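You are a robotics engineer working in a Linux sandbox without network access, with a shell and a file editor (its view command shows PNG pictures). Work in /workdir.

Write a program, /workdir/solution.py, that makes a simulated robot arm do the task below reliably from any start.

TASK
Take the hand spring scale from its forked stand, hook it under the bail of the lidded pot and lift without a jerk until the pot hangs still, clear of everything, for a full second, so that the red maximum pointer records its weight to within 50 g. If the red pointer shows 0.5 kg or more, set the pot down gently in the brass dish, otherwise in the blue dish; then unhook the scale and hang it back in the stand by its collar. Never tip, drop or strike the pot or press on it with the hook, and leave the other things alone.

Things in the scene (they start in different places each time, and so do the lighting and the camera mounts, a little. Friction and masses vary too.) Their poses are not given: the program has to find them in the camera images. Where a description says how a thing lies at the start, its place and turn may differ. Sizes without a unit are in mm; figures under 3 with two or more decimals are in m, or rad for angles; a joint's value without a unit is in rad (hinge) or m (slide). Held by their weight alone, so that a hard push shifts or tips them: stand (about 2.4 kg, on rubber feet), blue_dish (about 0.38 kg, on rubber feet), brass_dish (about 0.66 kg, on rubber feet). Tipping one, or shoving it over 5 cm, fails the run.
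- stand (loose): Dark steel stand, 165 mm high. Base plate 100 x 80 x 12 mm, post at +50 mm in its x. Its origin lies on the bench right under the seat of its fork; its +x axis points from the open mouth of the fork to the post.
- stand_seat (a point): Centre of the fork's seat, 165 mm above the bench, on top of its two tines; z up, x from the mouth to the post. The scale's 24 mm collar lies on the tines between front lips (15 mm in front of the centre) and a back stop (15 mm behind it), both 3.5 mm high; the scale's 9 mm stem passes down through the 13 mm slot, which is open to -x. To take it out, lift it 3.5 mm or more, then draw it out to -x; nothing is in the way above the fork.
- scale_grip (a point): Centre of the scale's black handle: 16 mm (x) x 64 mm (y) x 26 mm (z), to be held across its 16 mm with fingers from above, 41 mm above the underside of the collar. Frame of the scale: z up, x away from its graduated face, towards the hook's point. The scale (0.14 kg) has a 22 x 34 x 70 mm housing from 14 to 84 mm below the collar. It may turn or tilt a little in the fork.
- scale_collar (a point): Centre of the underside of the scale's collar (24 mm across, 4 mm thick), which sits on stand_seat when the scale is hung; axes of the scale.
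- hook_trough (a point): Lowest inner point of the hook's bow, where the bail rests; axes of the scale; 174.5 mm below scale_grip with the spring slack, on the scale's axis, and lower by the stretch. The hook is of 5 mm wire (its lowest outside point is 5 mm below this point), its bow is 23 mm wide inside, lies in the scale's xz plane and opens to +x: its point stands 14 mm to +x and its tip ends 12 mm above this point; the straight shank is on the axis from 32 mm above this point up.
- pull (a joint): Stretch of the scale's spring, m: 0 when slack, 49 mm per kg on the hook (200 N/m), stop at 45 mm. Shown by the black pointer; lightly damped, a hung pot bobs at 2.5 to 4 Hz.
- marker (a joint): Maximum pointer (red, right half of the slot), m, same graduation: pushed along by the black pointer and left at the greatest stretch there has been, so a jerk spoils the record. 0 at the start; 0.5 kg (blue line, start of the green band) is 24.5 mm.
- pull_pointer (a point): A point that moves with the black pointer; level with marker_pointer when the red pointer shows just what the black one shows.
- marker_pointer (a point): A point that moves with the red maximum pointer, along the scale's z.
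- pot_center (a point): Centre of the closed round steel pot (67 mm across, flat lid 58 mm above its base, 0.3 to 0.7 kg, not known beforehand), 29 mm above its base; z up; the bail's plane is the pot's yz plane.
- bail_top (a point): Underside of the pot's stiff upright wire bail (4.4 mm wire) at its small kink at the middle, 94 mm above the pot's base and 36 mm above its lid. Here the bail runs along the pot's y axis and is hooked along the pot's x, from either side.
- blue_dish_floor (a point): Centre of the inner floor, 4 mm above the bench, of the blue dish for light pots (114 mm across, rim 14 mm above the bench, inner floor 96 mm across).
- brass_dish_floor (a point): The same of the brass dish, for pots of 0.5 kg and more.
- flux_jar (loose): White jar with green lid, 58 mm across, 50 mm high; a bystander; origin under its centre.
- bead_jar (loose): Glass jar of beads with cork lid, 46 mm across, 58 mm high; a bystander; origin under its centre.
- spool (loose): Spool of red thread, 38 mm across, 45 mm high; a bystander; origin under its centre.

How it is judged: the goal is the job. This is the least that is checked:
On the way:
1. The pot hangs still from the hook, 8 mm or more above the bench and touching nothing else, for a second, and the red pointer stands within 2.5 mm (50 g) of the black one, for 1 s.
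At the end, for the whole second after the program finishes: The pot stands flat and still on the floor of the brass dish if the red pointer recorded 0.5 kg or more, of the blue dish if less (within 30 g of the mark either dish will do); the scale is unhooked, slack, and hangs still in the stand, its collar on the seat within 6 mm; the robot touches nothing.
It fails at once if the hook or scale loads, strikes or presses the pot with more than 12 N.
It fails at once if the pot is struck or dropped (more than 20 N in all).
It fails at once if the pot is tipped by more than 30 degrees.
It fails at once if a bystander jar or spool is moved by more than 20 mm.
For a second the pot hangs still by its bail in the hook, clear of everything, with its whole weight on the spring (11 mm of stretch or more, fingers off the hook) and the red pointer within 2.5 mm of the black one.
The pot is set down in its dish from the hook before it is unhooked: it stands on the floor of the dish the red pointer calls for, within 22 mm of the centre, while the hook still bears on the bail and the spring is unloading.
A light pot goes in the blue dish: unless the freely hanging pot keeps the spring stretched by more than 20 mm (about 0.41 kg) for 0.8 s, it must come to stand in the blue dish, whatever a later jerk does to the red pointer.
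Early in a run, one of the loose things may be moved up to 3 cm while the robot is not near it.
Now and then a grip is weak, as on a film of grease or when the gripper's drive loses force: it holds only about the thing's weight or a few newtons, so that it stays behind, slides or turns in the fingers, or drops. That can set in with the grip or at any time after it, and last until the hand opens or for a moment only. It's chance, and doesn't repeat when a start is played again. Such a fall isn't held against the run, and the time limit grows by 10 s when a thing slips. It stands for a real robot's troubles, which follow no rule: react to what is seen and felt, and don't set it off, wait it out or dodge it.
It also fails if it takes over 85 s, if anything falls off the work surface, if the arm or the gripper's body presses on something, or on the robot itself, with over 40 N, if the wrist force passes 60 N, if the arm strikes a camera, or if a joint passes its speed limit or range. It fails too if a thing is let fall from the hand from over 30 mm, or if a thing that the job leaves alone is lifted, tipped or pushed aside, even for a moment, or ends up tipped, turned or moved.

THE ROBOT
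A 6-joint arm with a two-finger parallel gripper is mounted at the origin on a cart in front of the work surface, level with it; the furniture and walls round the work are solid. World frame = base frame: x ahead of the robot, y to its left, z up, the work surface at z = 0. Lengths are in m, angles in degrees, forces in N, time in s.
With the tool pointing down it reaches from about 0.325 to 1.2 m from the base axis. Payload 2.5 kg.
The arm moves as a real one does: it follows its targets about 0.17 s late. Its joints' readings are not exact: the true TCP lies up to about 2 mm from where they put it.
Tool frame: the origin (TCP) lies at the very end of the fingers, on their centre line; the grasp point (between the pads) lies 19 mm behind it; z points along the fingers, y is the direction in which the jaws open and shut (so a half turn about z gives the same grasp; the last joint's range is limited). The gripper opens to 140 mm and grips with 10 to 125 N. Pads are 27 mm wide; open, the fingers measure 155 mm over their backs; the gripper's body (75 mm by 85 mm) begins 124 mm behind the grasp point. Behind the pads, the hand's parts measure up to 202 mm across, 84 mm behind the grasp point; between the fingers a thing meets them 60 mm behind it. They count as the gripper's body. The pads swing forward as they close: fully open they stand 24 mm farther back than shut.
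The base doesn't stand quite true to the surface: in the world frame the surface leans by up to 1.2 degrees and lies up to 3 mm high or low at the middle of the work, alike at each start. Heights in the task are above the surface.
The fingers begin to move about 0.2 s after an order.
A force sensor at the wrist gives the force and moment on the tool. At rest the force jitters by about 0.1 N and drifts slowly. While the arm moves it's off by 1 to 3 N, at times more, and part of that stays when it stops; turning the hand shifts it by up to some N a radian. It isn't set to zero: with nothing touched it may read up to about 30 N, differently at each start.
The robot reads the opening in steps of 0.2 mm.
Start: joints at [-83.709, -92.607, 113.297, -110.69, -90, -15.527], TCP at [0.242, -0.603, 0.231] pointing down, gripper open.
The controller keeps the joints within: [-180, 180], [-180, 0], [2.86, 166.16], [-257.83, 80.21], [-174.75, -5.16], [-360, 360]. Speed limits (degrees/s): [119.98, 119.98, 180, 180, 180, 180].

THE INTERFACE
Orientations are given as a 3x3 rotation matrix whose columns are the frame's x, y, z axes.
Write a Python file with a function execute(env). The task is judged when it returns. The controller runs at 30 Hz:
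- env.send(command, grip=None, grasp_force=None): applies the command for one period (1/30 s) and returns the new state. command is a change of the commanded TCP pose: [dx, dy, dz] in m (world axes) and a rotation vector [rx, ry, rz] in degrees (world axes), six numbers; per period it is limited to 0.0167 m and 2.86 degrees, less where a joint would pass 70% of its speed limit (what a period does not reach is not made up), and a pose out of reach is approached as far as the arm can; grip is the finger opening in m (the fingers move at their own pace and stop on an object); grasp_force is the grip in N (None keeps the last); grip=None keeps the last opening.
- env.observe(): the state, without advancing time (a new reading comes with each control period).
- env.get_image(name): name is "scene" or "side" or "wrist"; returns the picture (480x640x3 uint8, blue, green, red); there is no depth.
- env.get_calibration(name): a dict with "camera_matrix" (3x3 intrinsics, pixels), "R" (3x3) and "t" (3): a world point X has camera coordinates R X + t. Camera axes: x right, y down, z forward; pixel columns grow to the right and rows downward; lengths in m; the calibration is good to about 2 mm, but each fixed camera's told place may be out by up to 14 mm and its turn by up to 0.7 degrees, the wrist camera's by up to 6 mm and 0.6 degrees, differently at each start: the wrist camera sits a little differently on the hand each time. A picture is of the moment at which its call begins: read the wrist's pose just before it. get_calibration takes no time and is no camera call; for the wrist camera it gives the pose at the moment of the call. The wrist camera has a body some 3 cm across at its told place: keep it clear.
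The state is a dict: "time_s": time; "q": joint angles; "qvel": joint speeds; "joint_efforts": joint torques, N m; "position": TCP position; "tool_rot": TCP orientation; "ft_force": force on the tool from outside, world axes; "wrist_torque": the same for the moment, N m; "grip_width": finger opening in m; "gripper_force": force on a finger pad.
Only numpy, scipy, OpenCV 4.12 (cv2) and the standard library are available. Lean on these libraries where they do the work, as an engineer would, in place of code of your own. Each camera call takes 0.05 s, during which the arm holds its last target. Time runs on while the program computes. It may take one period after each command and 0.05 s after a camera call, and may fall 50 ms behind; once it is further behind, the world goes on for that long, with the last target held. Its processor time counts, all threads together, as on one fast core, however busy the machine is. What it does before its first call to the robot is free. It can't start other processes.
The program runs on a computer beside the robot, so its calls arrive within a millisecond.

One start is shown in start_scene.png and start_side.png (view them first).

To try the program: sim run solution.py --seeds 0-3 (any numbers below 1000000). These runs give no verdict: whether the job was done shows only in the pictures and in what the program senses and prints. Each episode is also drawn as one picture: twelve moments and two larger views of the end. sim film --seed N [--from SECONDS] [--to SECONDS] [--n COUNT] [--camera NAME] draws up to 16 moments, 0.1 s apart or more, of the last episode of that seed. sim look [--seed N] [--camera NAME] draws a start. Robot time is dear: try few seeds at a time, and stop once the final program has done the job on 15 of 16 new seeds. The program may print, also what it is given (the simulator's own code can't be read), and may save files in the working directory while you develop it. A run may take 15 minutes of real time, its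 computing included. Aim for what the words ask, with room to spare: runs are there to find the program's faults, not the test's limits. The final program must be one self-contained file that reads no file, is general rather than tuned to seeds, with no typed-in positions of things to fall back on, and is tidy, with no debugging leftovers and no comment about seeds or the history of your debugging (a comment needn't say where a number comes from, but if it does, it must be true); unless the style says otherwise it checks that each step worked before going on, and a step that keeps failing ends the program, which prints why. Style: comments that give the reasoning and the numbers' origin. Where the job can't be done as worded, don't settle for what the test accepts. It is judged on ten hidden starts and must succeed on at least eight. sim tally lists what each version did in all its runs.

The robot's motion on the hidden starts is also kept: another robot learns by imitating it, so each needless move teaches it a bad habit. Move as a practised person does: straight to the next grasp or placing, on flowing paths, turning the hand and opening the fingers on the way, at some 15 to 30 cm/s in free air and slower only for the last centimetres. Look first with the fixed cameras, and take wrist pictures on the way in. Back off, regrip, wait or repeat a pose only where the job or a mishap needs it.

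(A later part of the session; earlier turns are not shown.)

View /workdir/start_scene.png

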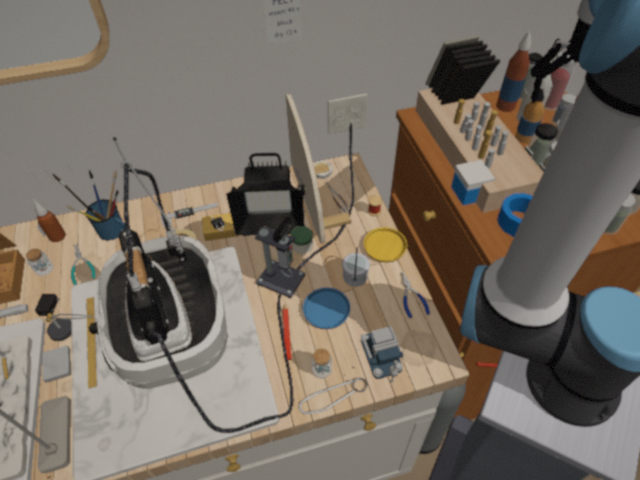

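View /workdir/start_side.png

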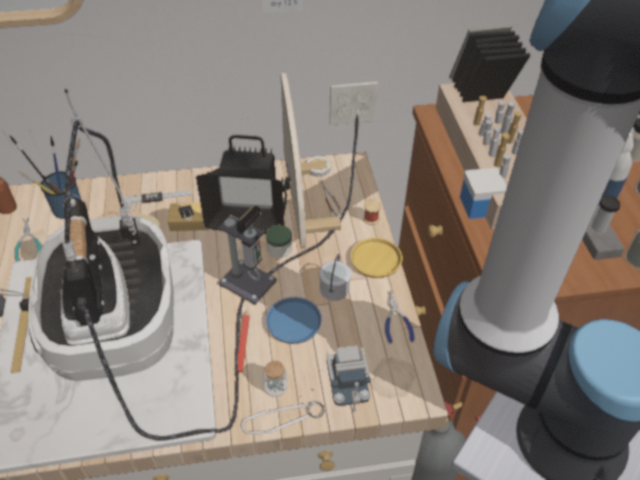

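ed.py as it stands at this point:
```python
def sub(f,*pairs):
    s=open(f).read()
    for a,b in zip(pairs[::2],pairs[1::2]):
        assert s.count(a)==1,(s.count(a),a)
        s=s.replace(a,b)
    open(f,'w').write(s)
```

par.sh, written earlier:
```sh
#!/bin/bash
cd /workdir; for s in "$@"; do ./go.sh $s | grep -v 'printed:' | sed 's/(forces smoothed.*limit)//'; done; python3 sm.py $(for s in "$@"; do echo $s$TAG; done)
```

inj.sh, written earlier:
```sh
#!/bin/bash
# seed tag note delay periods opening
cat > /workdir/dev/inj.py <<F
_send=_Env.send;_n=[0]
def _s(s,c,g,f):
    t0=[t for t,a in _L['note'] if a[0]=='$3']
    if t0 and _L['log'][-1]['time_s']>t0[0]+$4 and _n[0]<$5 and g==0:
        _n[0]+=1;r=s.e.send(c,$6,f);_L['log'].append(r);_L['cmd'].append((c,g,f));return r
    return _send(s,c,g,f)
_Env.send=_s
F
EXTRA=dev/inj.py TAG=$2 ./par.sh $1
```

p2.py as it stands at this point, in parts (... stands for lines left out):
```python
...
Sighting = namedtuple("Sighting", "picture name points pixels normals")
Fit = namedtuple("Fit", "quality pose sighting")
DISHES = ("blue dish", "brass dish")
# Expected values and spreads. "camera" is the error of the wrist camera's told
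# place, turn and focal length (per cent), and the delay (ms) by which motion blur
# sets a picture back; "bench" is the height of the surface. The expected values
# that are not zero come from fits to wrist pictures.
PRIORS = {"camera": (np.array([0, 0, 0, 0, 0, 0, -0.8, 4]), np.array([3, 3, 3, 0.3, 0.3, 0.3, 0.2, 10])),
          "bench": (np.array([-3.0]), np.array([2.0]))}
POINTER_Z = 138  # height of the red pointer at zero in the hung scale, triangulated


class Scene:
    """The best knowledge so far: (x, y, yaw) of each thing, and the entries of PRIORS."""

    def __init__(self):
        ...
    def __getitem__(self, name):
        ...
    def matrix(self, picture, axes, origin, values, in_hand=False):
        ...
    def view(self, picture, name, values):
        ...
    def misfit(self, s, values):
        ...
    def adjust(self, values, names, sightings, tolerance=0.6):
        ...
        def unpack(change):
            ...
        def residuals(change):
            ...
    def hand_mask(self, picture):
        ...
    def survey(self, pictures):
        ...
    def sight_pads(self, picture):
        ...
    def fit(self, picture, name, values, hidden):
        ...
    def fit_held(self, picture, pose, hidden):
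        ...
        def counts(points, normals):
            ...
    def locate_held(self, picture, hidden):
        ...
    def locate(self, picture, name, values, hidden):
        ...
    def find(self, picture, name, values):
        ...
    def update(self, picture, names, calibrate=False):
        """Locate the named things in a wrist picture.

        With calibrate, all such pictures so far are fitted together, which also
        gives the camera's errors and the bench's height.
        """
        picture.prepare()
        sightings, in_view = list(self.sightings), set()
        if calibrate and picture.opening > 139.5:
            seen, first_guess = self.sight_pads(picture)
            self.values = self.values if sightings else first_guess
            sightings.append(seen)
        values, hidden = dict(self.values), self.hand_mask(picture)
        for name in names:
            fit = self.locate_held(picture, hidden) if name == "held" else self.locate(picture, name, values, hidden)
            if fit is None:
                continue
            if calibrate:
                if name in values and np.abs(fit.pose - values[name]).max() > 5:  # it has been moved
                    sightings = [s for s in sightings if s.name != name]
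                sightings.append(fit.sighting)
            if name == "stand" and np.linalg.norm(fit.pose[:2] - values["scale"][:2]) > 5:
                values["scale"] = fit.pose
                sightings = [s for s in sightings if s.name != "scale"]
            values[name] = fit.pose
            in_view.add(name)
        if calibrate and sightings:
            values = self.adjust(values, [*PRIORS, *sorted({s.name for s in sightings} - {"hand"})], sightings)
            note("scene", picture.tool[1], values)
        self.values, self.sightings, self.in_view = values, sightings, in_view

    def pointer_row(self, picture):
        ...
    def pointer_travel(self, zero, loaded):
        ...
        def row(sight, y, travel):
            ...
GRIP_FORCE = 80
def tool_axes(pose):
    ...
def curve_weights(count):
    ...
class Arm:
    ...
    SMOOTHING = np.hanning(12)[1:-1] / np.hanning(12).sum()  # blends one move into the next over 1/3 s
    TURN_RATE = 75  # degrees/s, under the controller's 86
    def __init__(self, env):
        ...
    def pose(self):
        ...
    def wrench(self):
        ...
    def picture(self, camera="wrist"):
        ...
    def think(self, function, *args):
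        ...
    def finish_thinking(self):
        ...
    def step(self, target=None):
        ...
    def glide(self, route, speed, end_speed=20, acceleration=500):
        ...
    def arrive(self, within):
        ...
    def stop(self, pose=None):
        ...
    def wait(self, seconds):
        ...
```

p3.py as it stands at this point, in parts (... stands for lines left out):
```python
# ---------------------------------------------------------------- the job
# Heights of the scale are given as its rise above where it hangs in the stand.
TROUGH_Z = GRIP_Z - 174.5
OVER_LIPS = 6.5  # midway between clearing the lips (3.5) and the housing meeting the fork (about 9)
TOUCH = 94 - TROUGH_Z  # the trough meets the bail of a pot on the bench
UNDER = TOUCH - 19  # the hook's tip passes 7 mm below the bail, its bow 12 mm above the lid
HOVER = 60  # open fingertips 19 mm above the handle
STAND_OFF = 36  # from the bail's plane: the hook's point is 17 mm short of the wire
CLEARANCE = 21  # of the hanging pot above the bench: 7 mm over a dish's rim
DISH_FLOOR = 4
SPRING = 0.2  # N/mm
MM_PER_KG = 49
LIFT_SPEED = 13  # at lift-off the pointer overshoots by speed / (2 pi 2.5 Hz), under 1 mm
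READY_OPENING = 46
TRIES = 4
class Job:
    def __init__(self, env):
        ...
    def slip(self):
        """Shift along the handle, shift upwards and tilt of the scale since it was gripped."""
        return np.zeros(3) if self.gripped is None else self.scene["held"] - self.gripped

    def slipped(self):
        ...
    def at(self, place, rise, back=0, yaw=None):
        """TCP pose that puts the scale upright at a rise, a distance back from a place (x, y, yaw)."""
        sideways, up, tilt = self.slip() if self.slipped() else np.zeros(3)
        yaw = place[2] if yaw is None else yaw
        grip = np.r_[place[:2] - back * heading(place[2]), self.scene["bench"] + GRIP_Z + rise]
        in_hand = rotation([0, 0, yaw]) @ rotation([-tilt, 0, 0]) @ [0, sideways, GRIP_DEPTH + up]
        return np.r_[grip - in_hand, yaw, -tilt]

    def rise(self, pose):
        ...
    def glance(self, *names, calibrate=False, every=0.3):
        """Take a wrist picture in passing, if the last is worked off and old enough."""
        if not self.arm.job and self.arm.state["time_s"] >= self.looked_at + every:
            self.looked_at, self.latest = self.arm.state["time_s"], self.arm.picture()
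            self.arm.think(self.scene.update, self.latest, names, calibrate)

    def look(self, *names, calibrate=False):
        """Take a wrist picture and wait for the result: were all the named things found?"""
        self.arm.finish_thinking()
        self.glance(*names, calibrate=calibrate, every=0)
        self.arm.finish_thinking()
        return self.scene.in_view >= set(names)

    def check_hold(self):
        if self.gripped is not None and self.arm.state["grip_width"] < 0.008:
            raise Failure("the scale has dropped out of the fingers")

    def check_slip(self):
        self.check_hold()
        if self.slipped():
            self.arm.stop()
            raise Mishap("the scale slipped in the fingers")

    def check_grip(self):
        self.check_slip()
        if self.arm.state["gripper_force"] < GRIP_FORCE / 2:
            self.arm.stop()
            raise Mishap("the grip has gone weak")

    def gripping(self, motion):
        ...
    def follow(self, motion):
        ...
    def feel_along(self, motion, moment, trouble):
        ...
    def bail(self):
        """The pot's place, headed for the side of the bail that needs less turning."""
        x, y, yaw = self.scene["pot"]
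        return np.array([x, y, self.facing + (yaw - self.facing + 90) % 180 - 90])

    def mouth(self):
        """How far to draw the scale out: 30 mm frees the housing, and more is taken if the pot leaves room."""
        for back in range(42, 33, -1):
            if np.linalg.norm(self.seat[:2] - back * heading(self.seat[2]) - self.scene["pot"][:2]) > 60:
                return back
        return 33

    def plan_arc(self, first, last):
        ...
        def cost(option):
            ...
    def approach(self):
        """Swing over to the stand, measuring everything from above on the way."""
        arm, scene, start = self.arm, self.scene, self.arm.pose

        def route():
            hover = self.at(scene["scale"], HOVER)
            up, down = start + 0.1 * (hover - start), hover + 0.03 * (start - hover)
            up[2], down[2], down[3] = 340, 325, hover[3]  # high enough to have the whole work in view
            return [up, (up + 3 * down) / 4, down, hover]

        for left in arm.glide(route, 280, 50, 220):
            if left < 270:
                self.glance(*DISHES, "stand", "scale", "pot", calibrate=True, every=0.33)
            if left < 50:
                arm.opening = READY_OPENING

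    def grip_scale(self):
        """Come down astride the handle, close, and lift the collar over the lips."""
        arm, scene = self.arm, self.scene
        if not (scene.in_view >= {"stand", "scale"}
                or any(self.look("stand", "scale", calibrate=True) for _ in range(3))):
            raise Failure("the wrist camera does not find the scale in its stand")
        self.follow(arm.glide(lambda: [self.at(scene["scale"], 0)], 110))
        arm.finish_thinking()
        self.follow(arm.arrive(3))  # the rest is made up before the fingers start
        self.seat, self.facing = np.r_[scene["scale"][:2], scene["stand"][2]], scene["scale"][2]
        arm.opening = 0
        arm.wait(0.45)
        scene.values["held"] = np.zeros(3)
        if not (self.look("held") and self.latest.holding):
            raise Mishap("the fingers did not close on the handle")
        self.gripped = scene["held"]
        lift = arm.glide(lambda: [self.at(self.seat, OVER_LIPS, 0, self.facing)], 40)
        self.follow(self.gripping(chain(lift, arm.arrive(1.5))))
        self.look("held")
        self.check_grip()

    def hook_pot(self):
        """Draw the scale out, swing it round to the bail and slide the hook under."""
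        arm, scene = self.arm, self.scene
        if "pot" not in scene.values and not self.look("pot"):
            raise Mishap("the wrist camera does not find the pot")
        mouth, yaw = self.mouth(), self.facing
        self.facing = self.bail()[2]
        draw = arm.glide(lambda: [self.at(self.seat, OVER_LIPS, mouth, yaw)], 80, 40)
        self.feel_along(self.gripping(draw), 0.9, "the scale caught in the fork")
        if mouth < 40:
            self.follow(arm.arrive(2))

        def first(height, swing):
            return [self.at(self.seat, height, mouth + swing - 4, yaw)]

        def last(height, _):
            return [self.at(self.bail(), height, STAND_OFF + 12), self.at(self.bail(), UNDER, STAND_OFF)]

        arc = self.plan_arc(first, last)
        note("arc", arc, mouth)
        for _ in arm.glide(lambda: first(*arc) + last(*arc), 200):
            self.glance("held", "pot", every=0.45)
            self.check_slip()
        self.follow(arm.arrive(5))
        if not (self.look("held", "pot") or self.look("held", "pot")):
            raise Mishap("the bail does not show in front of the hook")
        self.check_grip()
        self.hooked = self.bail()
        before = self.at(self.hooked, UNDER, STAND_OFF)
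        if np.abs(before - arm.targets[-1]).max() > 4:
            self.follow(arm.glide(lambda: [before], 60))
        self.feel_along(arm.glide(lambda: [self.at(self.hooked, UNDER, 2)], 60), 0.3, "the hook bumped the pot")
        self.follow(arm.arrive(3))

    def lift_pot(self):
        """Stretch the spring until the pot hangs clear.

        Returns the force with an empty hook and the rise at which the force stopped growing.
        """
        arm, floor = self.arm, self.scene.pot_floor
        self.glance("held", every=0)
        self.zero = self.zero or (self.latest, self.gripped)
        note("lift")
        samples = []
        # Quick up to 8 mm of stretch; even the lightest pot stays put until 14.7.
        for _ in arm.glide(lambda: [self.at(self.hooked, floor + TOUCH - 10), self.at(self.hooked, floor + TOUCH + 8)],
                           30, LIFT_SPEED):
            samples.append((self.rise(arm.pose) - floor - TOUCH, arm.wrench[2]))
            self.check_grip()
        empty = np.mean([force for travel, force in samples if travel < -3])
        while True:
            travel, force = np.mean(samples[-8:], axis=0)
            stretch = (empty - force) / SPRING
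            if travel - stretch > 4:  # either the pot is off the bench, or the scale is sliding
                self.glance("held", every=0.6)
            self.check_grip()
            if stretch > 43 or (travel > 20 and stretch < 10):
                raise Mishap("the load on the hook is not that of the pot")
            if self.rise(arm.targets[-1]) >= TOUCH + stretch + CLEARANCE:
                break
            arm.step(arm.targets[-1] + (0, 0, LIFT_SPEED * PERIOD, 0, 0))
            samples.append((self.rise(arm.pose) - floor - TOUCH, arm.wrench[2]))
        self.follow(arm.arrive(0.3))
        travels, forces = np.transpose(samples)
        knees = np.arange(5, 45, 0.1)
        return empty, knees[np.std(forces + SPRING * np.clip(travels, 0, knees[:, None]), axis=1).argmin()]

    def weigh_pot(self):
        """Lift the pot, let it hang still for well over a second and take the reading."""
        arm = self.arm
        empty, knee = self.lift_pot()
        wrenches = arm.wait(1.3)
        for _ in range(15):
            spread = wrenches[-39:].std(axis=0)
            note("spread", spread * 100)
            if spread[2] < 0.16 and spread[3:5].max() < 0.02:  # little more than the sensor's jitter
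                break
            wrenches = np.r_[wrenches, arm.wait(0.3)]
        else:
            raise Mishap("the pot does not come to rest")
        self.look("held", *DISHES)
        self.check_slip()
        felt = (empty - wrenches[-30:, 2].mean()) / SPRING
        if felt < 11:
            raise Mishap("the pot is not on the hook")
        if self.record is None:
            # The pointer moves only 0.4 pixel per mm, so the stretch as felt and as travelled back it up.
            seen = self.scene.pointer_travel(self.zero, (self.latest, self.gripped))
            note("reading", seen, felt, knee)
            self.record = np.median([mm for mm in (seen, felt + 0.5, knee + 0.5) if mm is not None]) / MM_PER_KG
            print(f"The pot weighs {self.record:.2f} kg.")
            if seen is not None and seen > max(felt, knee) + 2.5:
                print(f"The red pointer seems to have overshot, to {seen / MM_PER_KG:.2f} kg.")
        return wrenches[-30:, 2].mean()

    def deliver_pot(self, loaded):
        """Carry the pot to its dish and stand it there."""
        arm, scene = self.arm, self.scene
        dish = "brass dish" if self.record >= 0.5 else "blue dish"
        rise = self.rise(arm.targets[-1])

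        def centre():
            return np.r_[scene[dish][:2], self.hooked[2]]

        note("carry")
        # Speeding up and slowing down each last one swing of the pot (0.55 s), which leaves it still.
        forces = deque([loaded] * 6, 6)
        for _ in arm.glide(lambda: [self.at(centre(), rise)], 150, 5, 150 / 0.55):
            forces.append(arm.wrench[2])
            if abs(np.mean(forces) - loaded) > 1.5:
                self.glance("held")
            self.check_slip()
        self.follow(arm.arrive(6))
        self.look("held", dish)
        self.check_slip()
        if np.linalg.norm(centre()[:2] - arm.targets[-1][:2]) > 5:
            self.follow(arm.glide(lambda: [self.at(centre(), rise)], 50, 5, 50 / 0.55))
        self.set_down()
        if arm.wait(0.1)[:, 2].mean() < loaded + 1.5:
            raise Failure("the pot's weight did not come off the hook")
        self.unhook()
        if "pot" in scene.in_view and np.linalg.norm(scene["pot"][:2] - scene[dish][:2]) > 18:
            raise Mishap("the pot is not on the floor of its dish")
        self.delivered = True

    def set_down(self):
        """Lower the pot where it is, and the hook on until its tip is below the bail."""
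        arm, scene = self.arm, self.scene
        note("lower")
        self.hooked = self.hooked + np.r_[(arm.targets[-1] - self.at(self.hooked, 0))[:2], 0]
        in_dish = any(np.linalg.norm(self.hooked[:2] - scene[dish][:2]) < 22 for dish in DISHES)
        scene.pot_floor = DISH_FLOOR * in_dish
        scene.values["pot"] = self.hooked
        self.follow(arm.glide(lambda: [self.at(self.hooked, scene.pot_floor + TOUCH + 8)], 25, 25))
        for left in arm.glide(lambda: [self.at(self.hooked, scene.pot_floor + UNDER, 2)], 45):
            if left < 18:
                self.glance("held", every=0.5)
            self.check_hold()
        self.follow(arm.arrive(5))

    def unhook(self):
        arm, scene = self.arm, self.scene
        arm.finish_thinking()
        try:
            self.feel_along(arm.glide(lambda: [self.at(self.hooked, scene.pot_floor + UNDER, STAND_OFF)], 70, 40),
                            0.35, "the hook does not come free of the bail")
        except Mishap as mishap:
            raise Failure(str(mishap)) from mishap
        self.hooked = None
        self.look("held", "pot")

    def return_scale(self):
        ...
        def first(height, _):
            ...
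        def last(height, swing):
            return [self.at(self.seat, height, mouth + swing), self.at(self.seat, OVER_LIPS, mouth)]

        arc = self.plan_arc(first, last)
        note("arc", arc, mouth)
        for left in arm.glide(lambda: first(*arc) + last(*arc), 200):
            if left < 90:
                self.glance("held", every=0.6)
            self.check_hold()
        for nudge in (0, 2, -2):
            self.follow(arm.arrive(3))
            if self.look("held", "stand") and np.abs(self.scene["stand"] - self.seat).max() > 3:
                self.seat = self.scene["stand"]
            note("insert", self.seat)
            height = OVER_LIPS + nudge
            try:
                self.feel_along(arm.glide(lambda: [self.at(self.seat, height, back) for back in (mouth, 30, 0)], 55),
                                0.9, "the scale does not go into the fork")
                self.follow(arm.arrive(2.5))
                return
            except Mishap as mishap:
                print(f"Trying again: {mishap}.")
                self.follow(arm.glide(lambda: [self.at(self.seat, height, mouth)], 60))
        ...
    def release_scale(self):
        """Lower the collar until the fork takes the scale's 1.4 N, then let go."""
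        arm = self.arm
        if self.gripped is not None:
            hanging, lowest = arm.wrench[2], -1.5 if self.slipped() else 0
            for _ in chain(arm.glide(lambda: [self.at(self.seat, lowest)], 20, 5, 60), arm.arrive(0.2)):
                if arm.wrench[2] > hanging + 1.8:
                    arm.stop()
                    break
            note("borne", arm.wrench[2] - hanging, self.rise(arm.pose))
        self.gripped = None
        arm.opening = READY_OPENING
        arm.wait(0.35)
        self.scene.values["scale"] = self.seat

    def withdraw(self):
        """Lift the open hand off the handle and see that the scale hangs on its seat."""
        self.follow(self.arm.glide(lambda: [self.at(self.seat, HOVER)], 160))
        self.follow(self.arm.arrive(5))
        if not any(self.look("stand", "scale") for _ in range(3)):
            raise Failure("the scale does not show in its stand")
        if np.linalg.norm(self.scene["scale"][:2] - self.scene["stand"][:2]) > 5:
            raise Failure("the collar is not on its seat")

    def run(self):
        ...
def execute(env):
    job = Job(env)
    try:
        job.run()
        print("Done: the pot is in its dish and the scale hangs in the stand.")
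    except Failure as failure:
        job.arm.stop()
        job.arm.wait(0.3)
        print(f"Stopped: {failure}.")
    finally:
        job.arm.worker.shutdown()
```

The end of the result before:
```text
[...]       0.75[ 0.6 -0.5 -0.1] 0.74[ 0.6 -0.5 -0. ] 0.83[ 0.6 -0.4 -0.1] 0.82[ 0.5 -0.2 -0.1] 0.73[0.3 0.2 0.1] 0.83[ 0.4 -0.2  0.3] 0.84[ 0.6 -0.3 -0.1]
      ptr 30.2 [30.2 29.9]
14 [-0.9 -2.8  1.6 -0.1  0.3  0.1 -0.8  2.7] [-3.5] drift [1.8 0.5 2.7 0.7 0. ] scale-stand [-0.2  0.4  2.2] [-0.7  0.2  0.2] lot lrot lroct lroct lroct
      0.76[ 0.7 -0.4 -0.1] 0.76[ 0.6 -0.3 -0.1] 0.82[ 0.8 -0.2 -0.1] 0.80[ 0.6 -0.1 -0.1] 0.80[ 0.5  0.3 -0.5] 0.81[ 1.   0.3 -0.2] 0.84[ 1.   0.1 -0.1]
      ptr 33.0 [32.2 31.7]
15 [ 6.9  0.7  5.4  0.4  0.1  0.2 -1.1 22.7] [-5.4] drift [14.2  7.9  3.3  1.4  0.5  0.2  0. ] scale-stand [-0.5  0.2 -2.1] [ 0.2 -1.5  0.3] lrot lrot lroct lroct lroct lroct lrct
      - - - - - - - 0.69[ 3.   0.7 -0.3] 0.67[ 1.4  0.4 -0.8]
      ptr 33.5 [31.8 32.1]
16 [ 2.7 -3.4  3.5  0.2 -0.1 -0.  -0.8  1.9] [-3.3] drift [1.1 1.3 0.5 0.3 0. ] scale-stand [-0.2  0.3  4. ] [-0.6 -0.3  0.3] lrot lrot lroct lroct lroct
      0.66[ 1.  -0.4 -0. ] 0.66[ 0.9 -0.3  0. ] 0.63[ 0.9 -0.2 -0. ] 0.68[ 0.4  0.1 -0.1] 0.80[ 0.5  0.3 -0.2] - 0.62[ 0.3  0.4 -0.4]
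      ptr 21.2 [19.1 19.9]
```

```bash
cd /workdir; python3 - <<'E'
from ed import sub
sub('p2.py','''            note("scene", picture.tool[1], values)
''','''            # A small shove would be outvoted by the earlier pictures, so the newest has the last word.
            if in_view:
                values = self.adjust(values, sorted(in_view), [s for s in sightings if s.picture is picture])
            note("scene", picture.tool[1], dict(values))
''','np.array([-3.0]), np.array([2.0])','np.array([-3.5]), np.array([1.0])',
'''                sightings = [s for s in sightings if s.name != name]
''','''                sightings = [s for s in sightings if s.name != name]
                    note("moved", name, fit.pose - values[name])
''')
E
cat > p3.py <<'E'
# ---------------------------------------------------------------- the job
# Heights of the scale are given as its rise above where it hangs in the stand.
TROUGH_Z = GRIP_Z - 174.5
OVER_LIPS = 6.5  # midway between clearing the lips (3.5) and the housing meeting the fork (about 9.5)
TOUCH = 94 - TROUGH_Z  # the trough meets the bail of a pot on the bench
UNDER = TOUCH - 19  # the hook's tip passes 7 mm below the bail, its bow 12 mm above the lid
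HOVER = 60  # of the empty hand: fingertips 19 mm above the handle
STAND_OFF = 36  # back from the bail's plane: the hook's point is 17 mm short of the wire
CLEARANCE = 21  # of the hanging pot above the bench: 7 mm over a dish's rim
DISH_FLOOR = 4
SPRING = 0.2  # N/mm
MM_PER_KG = 49
LIFT_SPEED = 13  # mm/s
OVERSHOOT = LIFT_SPEED / (2 * np.pi * 3.2)  # of the red pointer at lift-off, the pot bobbing at some 3.2 Hz
READY_OPENING = 46  # 15 mm of room on either side of the handle
TRIES = 5


class Job:
    def __init__(self, env):
        self.arm, self.scene = Arm(env), Scene()
        self.latest = None  # the latest wrist picture
        self.looked_at = -np.inf
        self.gripped = None  # the scale's pose in the fingers as they closed
        self.seat = None  # (x, y, yaw) of the scale's place in the fork
        self.facing = None  # yaw of the scale, as picked up and then as wanted at the bail
        self.hooked = None  # (x, y, yaw) of the hook while it is inside the bail
        self.zero = None  # the red pointer as seen before any load
        self.record = None  # its reading, kg
        self.delivered = False

    # ------------------------------------------------------------ where things are
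    def slip(self):
        """Shift along the handle, shift upwards and tilt of the scale since it was gripped."""
        change = np.zeros(3) if self.gripped is None else self.scene["held"] - self.gripped
        return change * np.any(np.abs(change) > (1.5, 1.5, 1))  # less may be the fit's scatter

    def at(self, place, rise, back=0, yaw=None):
        """TCP pose that puts the scale upright at a rise, a distance back from a place (x, y, yaw)."""
        sideways, up, tilt = self.slip()
        yaw = place[2] if yaw is None else yaw
        grip = np.r_[place[:2] - back * heading(place[2]), self.scene["bench"] + GRIP_Z + rise]
        in_hand = rotation([0, 0, yaw]) @ rotation([-tilt, 0, 0]) @ [0, sideways, GRIP_DEPTH + up]
        return np.r_[grip - in_hand, yaw, -tilt]

    def rise(self, pose):
        return pose[2] - self.at(self.seat, 0)[2]

    def from_seat(self):
        """Where the scale is headed: back from the seat along the slot, to its side, and up."""
        return rotation([0, 0, 180 - self.seat[2]]) @ (self.arm.targets[-1] - self.at(self.seat, 0))[:3]

    def bail(self):
        """The pot's place, headed for the side of the bail that needs less turning."""
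        x, y, yaw = self.scene["pot"]
        return np.array([x, y, self.facing + (yaw - self.facing + 90) % 180 - 90])

    def mouth(self):
        """How far to draw the scale out: 30 mm frees the housing, and more is taken if the pot leaves room."""
        for back in range(42, 33, -1):
            if np.linalg.norm(self.seat[:2] - back * heading(self.seat[2]) - self.scene["pot"][:2]) > 60:
                return back
        return 33

    def plan_arc(self, points):
        """The shortest route points(height, swing) that keeps the scale clear of the pot and the fork."""
        bail = np.vstack([np.linspace(a, b, 4) for a, b in zip(BAIL_HALF, BAIL_HALF[1:])])
        pot = np.vstack([bail, bail * (1, -1, 1), ring(31, 58), ring(16, 58)]) + (0, 0, self.scene.pot_floor)
        fork = box(np.linspace(-19, 64, 12), (-20, 0, 20), (170,))
        obstacles = np.vstack([cloud @ rotation([0, 0, pose[2]]).T + (*pose[:2], 0)
                               for cloud, pose in ((pot, self.scene["pot"]), (fork, self.seat))])
        # Room from the axis: the bow's 17 + the wire's 2 + 10 to spare; the housing's corner 20 + 3.
        room = np.r_[np.full(len(pot), 29), np.full(len(fork), 23)]

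        def cost(option):
            controls = np.array([self.arm.targets[-1], *points(*option)])
            path = curve_weights(len(controls))(np.linspace(0, 1, 30)) @ controls
            bow = np.c_[path[:, :2], self.rise(path.T) + TROUGH_Z + 11.5]
            gaps = bow[:, None] - obstacles
            gaps[..., 2] = gaps[..., 2].clip(0)  # the rest of the scale is above the bow
            lack = (room - np.linalg.norm(gaps, axis=2)).max(axis=1).clip(0)
            return 3 * np.sum(lack ** 2) + np.linalg.norm(np.diff(bow, axis=0), axis=1).sum()

        best = min(((height, swing) for height in (55, 75, 95, 115) for swing in (2, 22, 45)), key=cost)
        note("arc", best, self.mouth())
        return lambda: points(*best)

    # ------------------------------------------------------------ seeing and feeling
    def glance(self, *names, calibrate=False, every=0.3):
        """Take a wrist picture in passing, if the last is worked off and old enough."""
        if not self.arm.job and self.arm.state["time_s"] >= self.looked_at + every:
            self.looked_at, self.latest = self.arm.state["time_s"], self.arm.picture()
            self.arm.think(self.scene.update, self.latest, names, calibrate)

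    def look(self, *names, calibrate=False):
        """Take a wrist picture and wait for the result: were all the named things found?"""
        self.arm.finish_thinking()
        self.glance(*names, calibrate=calibrate, every=0)
        self.arm.finish_thinking()
        return self.scene.in_view >= set(names)

    def check(self, condition, trouble):
        if not condition:
            self.arm.stop()
            raise Mishap(trouble)

    def check_slip(self):
        self.check(not self.slip().any(), "the scale slipped in the fingers")

    def check_grip(self):
        self.check_slip()
        self.check(self.arm.state["gripper_force"] > GRIP_FORCE / 2, "the grip has gone weak")

    def guarded(self, motion, trouble, moment=1.5, force=10):
        """The same motion, broken off if the scale is lost or the wrench (N m, N) tells of a touch.

        On its long lever, a sideways touch of 1 N shows in the moment while the force is all noise.
        """
        free, poses = self.arm.wrench, deque([self.arm.pose], 4)
        for left in motion:
            if self.gripped is not None and self.arm.state["grip_width"] < 0.008:
                raise Failure("the scale has dropped out of the fingers")
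            change = self.arm.wrench - free
            if np.linalg.norm(change[3:]) > moment or np.linalg.norm(change[:3]) > force:
                self.arm.stop(poses[0])
                raise Mishap(trouble)
            poses.append(self.arm.pose)
            yield left

    def follow(self, motion, trouble="the scale ran into something", **limits):
        for _ in self.guarded(motion, trouble, **limits):
            pass

    # ------------------------------------------------------------ steps
    def approach(self):
        """Swing over to the stand, measuring everything from above on the way."""
        arm, scene, start = self.arm, self.scene, self.arm.pose

        def route():
            hover = self.at(scene["scale"], HOVER)
            up, down = start + 0.1 * (hover - start), hover + 0.03 * (start - hover)
            up[2], down[2], down[3] = 340, 325, hover[3]  # high enough to have the whole work in view
            return [up, (up + 3 * down) / 4, down, hover]

        for left in arm.glide(route, 280, 60, 220):
            if left < 270:
                self.glance(*DISHES, "stand", "scale", "pot", calibrate=True)
            if left < 50:
                arm.opening = READY_OPENING
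        if "pot" not in scene.values:
            raise Failure("the wrist camera did not find the pot")

    def grip_scale(self):
        """Come down astride the handle, close, and lift the collar over the lips."""
        arm, scene = self.arm, self.scene
        if not (scene.in_view >= {"stand", "scale"}
                or any(self.look("stand", "scale", calibrate=True) for _ in range(3))):
            raise Failure("the wrist camera does not find the scale in its stand")
        self.seat = np.r_[scene["scale"][:2], scene["stand"][2]]
        if np.linalg.norm(self.from_seat()[:2]) > 6:
            self.follow(chain(arm.glide(lambda: [self.at(scene["scale"], HOVER)], 110), arm.arrive(4)))
        descent = chain(arm.glide(lambda: [self.at(scene["scale"], 0)], 100), arm.arrive(3))
        for left in self.guarded(descent, "the fingers met the scale too early"):
            if left > 25:
                self.glance("stand", "scale")
            self.check(np.linalg.norm(scene["scale"][:2] - self.seat[:2]) < 8, "the stand has been moved")
        arm.finish_thinking()
        self.seat, self.facing = np.r_[scene["scale"][:2], scene["stand"][2]], scene["scale"][2]
        arm.opening = 0
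        arm.wait(0.45)
        scene.values["held"] = np.zeros(3)
        self.check(self.look("held") and self.latest.holding, "the fingers did not close on the handle")
        self.gripped = scene["held"]
        lift = chain(arm.glide(lambda: [self.at(self.seat, OVER_LIPS, 0, self.facing)], 40), arm.arrive(1.5))
        for _ in self.guarded(lift, "the scale does not come off its seat"):
            self.check_grip()
        self.look("held")
        self.check_grip()

    def hook_pot(self):
        """Draw the scale out, swing it round to the bail and slide the hook under."""
        arm, mouth, yaw = self.arm, self.mouth(), self.facing
        self.facing = self.bail()[2]
        note("draw")
        draw = arm.glide(lambda: [self.at(self.seat, OVER_LIPS, mouth, yaw)], 80, 40)
        if mouth < 40:  # no room to round the corner
            draw = chain(draw, arm.arrive(2))
        for _ in self.guarded(draw, "the scale caught in the fork", moment=0.8):
            self.check_grip()
        arc = self.plan_arc(lambda height, swing: [self.at(self.seat, height, mouth + swing, yaw),
                                                   self.at(self.bail(), height, STAND_OFF + 12),
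                                                   self.at(self.bail(), UNDER, STAND_OFF)])
        self.glance("held", "pot")
        for _ in self.guarded(chain(arm.glide(arc, 200), arm.arrive(5)), "the scale ran into something"):
            self.glance("held", every=0.6)
            self.check_slip()
        self.check(any(self.look("held", "pot") for _ in range(3)), "the bail does not show in front of the hook")
        self.check_grip()
        self.hooked = self.bail()
        before = self.at(self.hooked, UNDER, STAND_OFF)
        if np.abs(before - arm.targets[-1]).max() > 5:  # the pot has been moved
            self.follow(arm.glide(lambda: [before], 60), "the hook bumped the pot", moment=0.4)
        # Stopping 2 mm short keeps the bail off the slanting back of the bow.
        slide = chain(arm.glide(lambda: [self.at(self.hooked, UNDER, 2)], 60), arm.arrive(4))
        self.follow(slide, "the hook bumped the pot", moment=0.3)

    def lift_pot(self):
        """Stretch the spring until the pot hangs clear.

        Returns the force with an empty hook, and the travel after which the load stopped growing.
        """
        arm, touch = self.arm, TOUCH + self.scene.pot_floor
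        self.glance("held", every=0)
        self.zero = self.zero or (self.latest, self.gripped)
        note("lift")
        samples, empty = [], None
        # Quicker up to 8 mm of stretch, as even the lightest pot stays put until 14.7.
        lift = chain(arm.glide(lambda: [self.at(self.hooked, touch + up) for up in (-10, 8)], 30, LIFT_SPEED),
                     arm.glide(lambda: [self.at(self.hooked, touch + 45 + CLEARANCE)], LIFT_SPEED))
        for _ in self.guarded(lift, "the hook is loaded too heavily", force=9):
            self.check_grip()
            samples.append((self.rise(arm.pose) - touch, arm.wrench[2]))
            travel, force = np.mean(samples[-8:], axis=0)
            if samples[-1][0] < -3:
                empty = np.mean(samples, axis=0)[1]
            stretch = (empty - force) / SPRING
            if travel - stretch > 4:  # either the pot is off the bench, or the scale is sliding
                self.glance("held", every=0.6)
            self.check(travel < 14 or stretch > 6, "the pot's weight does not come on the hook")
            if self.rise(arm.targets[-1]) >= TOUCH + stretch + CLEARANCE:
                break
        self.follow(arm.arrive(1))
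        travels, forces = np.transpose(samples)
        knees = np.arange(5, 45, 0.1)
        return empty, knees[np.std(forces + SPRING * np.clip(travels, 0, knees[:, None]), axis=1).argmin()]

    def weigh_pot(self):
        """Lift the pot, let it hang still for 1.4 s and take the reading. Returns the force under load."""
        arm = self.arm
        empty, knee = self.lift_pot()
        wrenches = arm.wait(1.4)
        give_up = arm.state["time_s"] + 5
        while np.any(wrenches.std(axis=0)[2:5] > (0.16, 0.02, 0.02)):  # more than the sensor's jitter
            self.check(arm.state["time_s"] < give_up, "the pot does not come to rest")
            self.check_grip()
            wrenches = np.r_[wrenches[1:], arm.wait(PERIOD)]
        self.look("held", *DISHES)
        self.check_grip()
        loaded = wrenches[:, 2].mean()
        felt = (empty - loaded) / SPRING
        self.check(felt > 11, "the pot is not on the hook")
        if self.record is None:
            # The pointer moves only 0.4 pixel per mm, so the stretch as felt and as travelled back it up.
            seen = self.scene.pointer_travel(self.zero, (self.latest, self.gripped))
            note("reading", seen, felt, knee)
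            readings = [mm for mm in (seen, felt + OVERSHOOT, knee + OVERSHOOT) if mm is not None]
            self.record = np.median(readings) / MM_PER_KG
            print(f"The scale records {self.record:.2f} kg.")
            if seen is not None and seen > max(felt, knee) + 2.5:
                print(f"The red pointer may have overshot: it looks like {seen / MM_PER_KG:.2f} kg.")
        return loaded

    def deliver_pot(self, loaded):
        """Carry the pot to its dish, stand it there and take the hook out."""
        arm, scene = self.arm, self.scene
        dish = "brass dish" if self.record >= 0.5 else "blue dish"
        rise = self.rise(arm.targets[-1])

        def over_dish():
            return self.at(np.r_[scene[dish][:2], self.hooked[2]], rise)

        note("carry")
        for _ in range(2):  # a second stretch only if the dish turns out to have been moved
            # Speeding up and slowing down each last one swing of the pot (0.55 s), which leaves it still.
            speed = min(150, np.linalg.norm((over_dish() - arm.targets[-1])[:2]) / 0.55 + 5)
            carry = chain(arm.glide(lambda: [over_dish()], speed, 5, speed / 0.55), arm.arrive(6))
            relief = deque([0] * 6, 6)
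            for _ in self.guarded(carry, "the pot ran into something"):
                relief.append(arm.wrench[2] - loaded)
                if abs(relief[-1]) > 1.8:  # a jolt: if the scale has slid, the route makes up for it
                    self.glance("held")
                self.check(np.mean(relief) < 2, "the pot has sunk onto something")
            self.look("held", dish)
            if np.linalg.norm((over_dish() - arm.targets[-1])[:2]) < 5:
                break
        self.set_down()
        if arm.wrench[2] < loaded + 1.5:
            raise Failure("the pot's weight does not come off the hook")
        self.unhook()
        self.check(np.linalg.norm(scene["pot"][:2] - scene[dish][:2]) < 18, "the pot is not on the floor of its dish")
        self.delivered = True

    def set_down(self):
        """Lower the pot where it is, and the hook on until its tip is below the bail."""
        arm, scene = self.arm, self.scene
        note("lower")
        self.hooked = self.hooked + np.r_[(arm.targets[-1] - self.at(self.hooked, 0))[:2], 0]
        in_dish = any(np.linalg.norm(self.hooked[:2] - scene[dish][:2]) < 22 for dish in DISHES)
        floor = scene.pot_floor = DISH_FLOOR * in_dish
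        scene.values["pot"] = self.hooked
        if self.rise(arm.pose) > floor + TOUCH + 8:
            self.follow(arm.glide(lambda: [self.at(self.hooked, floor + TOUCH + 8)], 25, 25))
        slacken = chain(arm.glide(lambda: [self.at(self.hooked, floor + UNDER, 2)], 45), arm.arrive(5))
        for left in self.guarded(slacken, "the hook met the lid", force=5):
            if left > 10:
                self.glance("held")

    def unhook(self):
        arm = self.arm
        arm.finish_thinking()
        out = arm.glide(lambda: [self.at(self.hooked, self.scene.pot_floor + UNDER, STAND_OFF)], 70, 40)
        for left in self.guarded(out, "the hook does not come free of the bail", moment=0.35):
            if left < 8:
                self.glance("held", "pot")
        arm.finish_thinking()
        self.hooked = None

    def return_scale(self):
        """Swing back to the fork's mouth, unless the scale is in the fork already."""
        back, aside, _ = self.from_seat()
        if back < 32 and abs(aside) < 8:
            return
        mouth, start = self.mouth(), self.arm.targets[-1]
        away = start[:2] - 10 * heading(start[3])
        if back < mouth + 15 and abs(aside) < 8:
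            motion = self.arm.glide(lambda: [self.at(self.seat, OVER_LIPS, mouth)], 80)
        else:
            arc = self.plan_arc(lambda height, swing: [np.r_[away, self.at(self.seat, height)[2], start[3:]],
                                                       self.at(self.seat, height, mouth + swing),
                                                       self.at(self.seat, OVER_LIPS, mouth)])
            motion = self.arm.glide(arc, 200)
        self.follow(chain(motion, self.arm.arrive(3)))

    def insert_scale(self):
        """Slide the stem along the slot to the seat, by feel."""
        arm, trouble = self.arm, "the scale does not go into the fork"
        if self.from_seat()[0] < 2:
            return
        if self.look("held", "stand") and np.abs(self.scene["stand"] - self.seat).max() > 3.5:
            self.seat = self.scene["stand"]
        note("insert", self.seat, self.scene["stand"])
        retreat = 0
        for height in OVER_LIPS + np.array([0, 0, 2, -2]):
            try:
                start = self.at(self.seat, height, self.from_seat()[0] + retreat)
                if np.abs(start - arm.targets[-1]).max() > 1:
                    self.follow(chain(arm.glide(lambda: [start], 40), arm.arrive(1.5)), trouble)
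                self.follow(chain(arm.glide(lambda: [self.at(self.seat, height)], 55), arm.arrive(4)),
                            trouble, moment=0.8)
                return
            except Mishap:
                print(f"Trying again: {trouble}.")
                arm.wait(0.2)
                self.look("held")
                retreat = 3
        raise Failure(trouble)

    def release_scale(self):
        """Lower the collar until the fork takes the scale's 1.4 N, then let go."""
        arm = self.arm
        hanging, lowest = arm.wrench[2], -1 if self.slip().any() else 0
        if self.rise(arm.targets[-1]) > lowest:
            for _ in chain(arm.glide(lambda: [self.at(self.seat, lowest)], 20, 5, 60), arm.arrive(0.2)):
                if arm.wrench[2] > hanging + 1.8:
                    arm.stop()
                    break
        note("borne", arm.wrench[2] - hanging, self.rise(arm.pose))
        self.gripped = None
        self.scene.values["scale"] = self.seat

    def withdraw(self):
        """Open the hand, lift it off the handle and see that the scale hangs on its seat."""
        arm, scene = self.arm, self.scene
        arm.opening = READY_OPENING
        arm.wait(0.3)
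        above = arm.targets[-1] + (0, 0, HOVER - self.rise(arm.targets[-1]), 0, 0)
        self.follow(chain(arm.glide(lambda: [above], 160), arm.arrive(5)), "the hand does not come off the handle")
        if not any(self.look("stand", "scale") for _ in range(3)):
            raise Failure("the scale does not show in its stand")
        note("hung", scene["scale"] - scene["stand"], scene["pot"], [scene[d] for d in DISHES])
        if np.linalg.norm(scene["scale"][:2] - scene["stand"][:2]) > 5:
            raise Failure("the collar is not on its seat")

    def hang_scale(self):
        """From wherever the job stands, get the scale back into the fork and the hand off it."""
        if self.hooked is not None:
            if self.rise(self.arm.pose) > self.scene.pot_floor + UNDER + 3:
                self.set_down()
            self.unhook()
        if self.gripped is not None:
            self.return_scale()
            self.insert_scale()
            self.release_scale()
        self.withdraw()

    def run(self):
        self.scene.survey([self.arm.picture("side"), self.arm.picture("scene")])
        self.approach()
        for _ in range(TRIES):
            try:
                self.grip_scale()
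                self.hook_pot()
                loaded = self.weigh_pot()
                self.deliver_pot(loaded)
            except Mishap as mishap:
                print(f"Taking a fresh grip: {mishap}.")
                note("mishap", str(mishap), self.slip())
                if self.gripped is not None:
                    self.look("held")
            self.hang_scale()
            if self.delivered:
                return
        raise Failure(f"{TRIES} tries in a row went wrong")


def execute(env):
    job = Job(env)
    try:
        job.run()
        print("Done: the pot is in its dish and the scale hangs in the stand.")
    except (Failure, Mishap) as trouble:
        job.arm.stop()
        job.arm.wait(0.3)
        print(f"Stopped: {trouble}.")
    finally:
        job.arm.worker.shutdown()
E
cat > dev/face.py <<'E'
_run=Job.run
def _r(self):
    _run(self);a=self.arm
    self.follow(chain(a.glide(lambda:[self.at(self.seat,70,80),self.at(self.seat,60,80,self.seat[2]-90),self.at(self.seat,-45,75,self.seat[2]-90)],120),a.arrive(.1)));a.picture()
Job.run=_r
E
EXTRA=dev/face.py TAG=f ./par.sh 3; ./inj.sh 17 a draw 0.2 2 0.018; ./inj.sh 18 a carry 0.5 2 0.017;  ./inj.sh 19 a insert 0.1 2 0.018; python3 - <<'E'
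import pickle,cv2
im=pickle.load(open('/workdir/d/run_3f.pkl','rb'))['im'][-1][1]
cv2.imwrite('/workdir/d/m.png',cv2.resize((255*(im[320:480,220:380]/255)**.6).astype('u1'),None,fx=7,fy=7,interpolation=2))
E
```

View /workdir/d/m.png

```text
seed 3: ran (32.26 s, 0.84 s of it while the program computed)
  peaks : {'wrist_N': 8.28, 'joint_speed': 0.49}
    The scale records 0.69 kg.
    Done: the pot is in its dish and the scale hangs in the stand.
seed 3 drawn, picture: /workdir/pics/film_42_3.png
3f firm@6.8 open@26.8 ('reading', [33.9, 32.7, 33.3]) ('borne', [3.6, 0.3])
seed 17: ran (32.9 s, 0.82 s of it while the program computed)
  peaks : {'wrist_N': 6.82, 'joint_speed': 0.25}
    Taking a fresh grip: the grip has gone weak.
    The scale records 0.48 kg.
    Done: the pot is in its dish and the scale hangs in the stand.
seed 17 drawn, picture: /workdir/pics/film_43_17.png
17a firm@6.9 WEAK@8.0 firm@8.1 open@9.9 firm@12.9 open@30.3 ('borne', [7.9, -0.0]) ('reading', [22.2, 22.9, 23.5]) ('borne', [4.1, 0.3])
seed 18: ran (19.52 s, 1.1 s of it while the program computed)
  peaks : {'wrist_N': 6.9, 'joint_speed': 0.26}
    The scale records 0.56 kg.
    Stopped: the scale has dropped out of the fingers.
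seed 18 drawn, picture: /workdir/pics/film_44_18.png
18a firm@7.3 WEAK@17.8 LOST@17.9 ('reading', [27.2, 26.6, 26.7])
seed 19: ran (28.48 s, 1.0 s of it while the program computed)
  peaks : {'wrist_N': 9.53, 'joint_speed': 0.26}
    The scale records 0.34 kg.
    Trying again: the scale does not go into the fork.
    Done: the pot is in its dish and the scale hangs in the stand.
seed 19 drawn, picture: /workdir/pics/film_45_19.png
19a firm@7.2 WEAK@22.7 firm@22.8 open@26.0 ('reading', [16.3, 16.4, 15.8]) ('borne', [10.1, 0.4])
```

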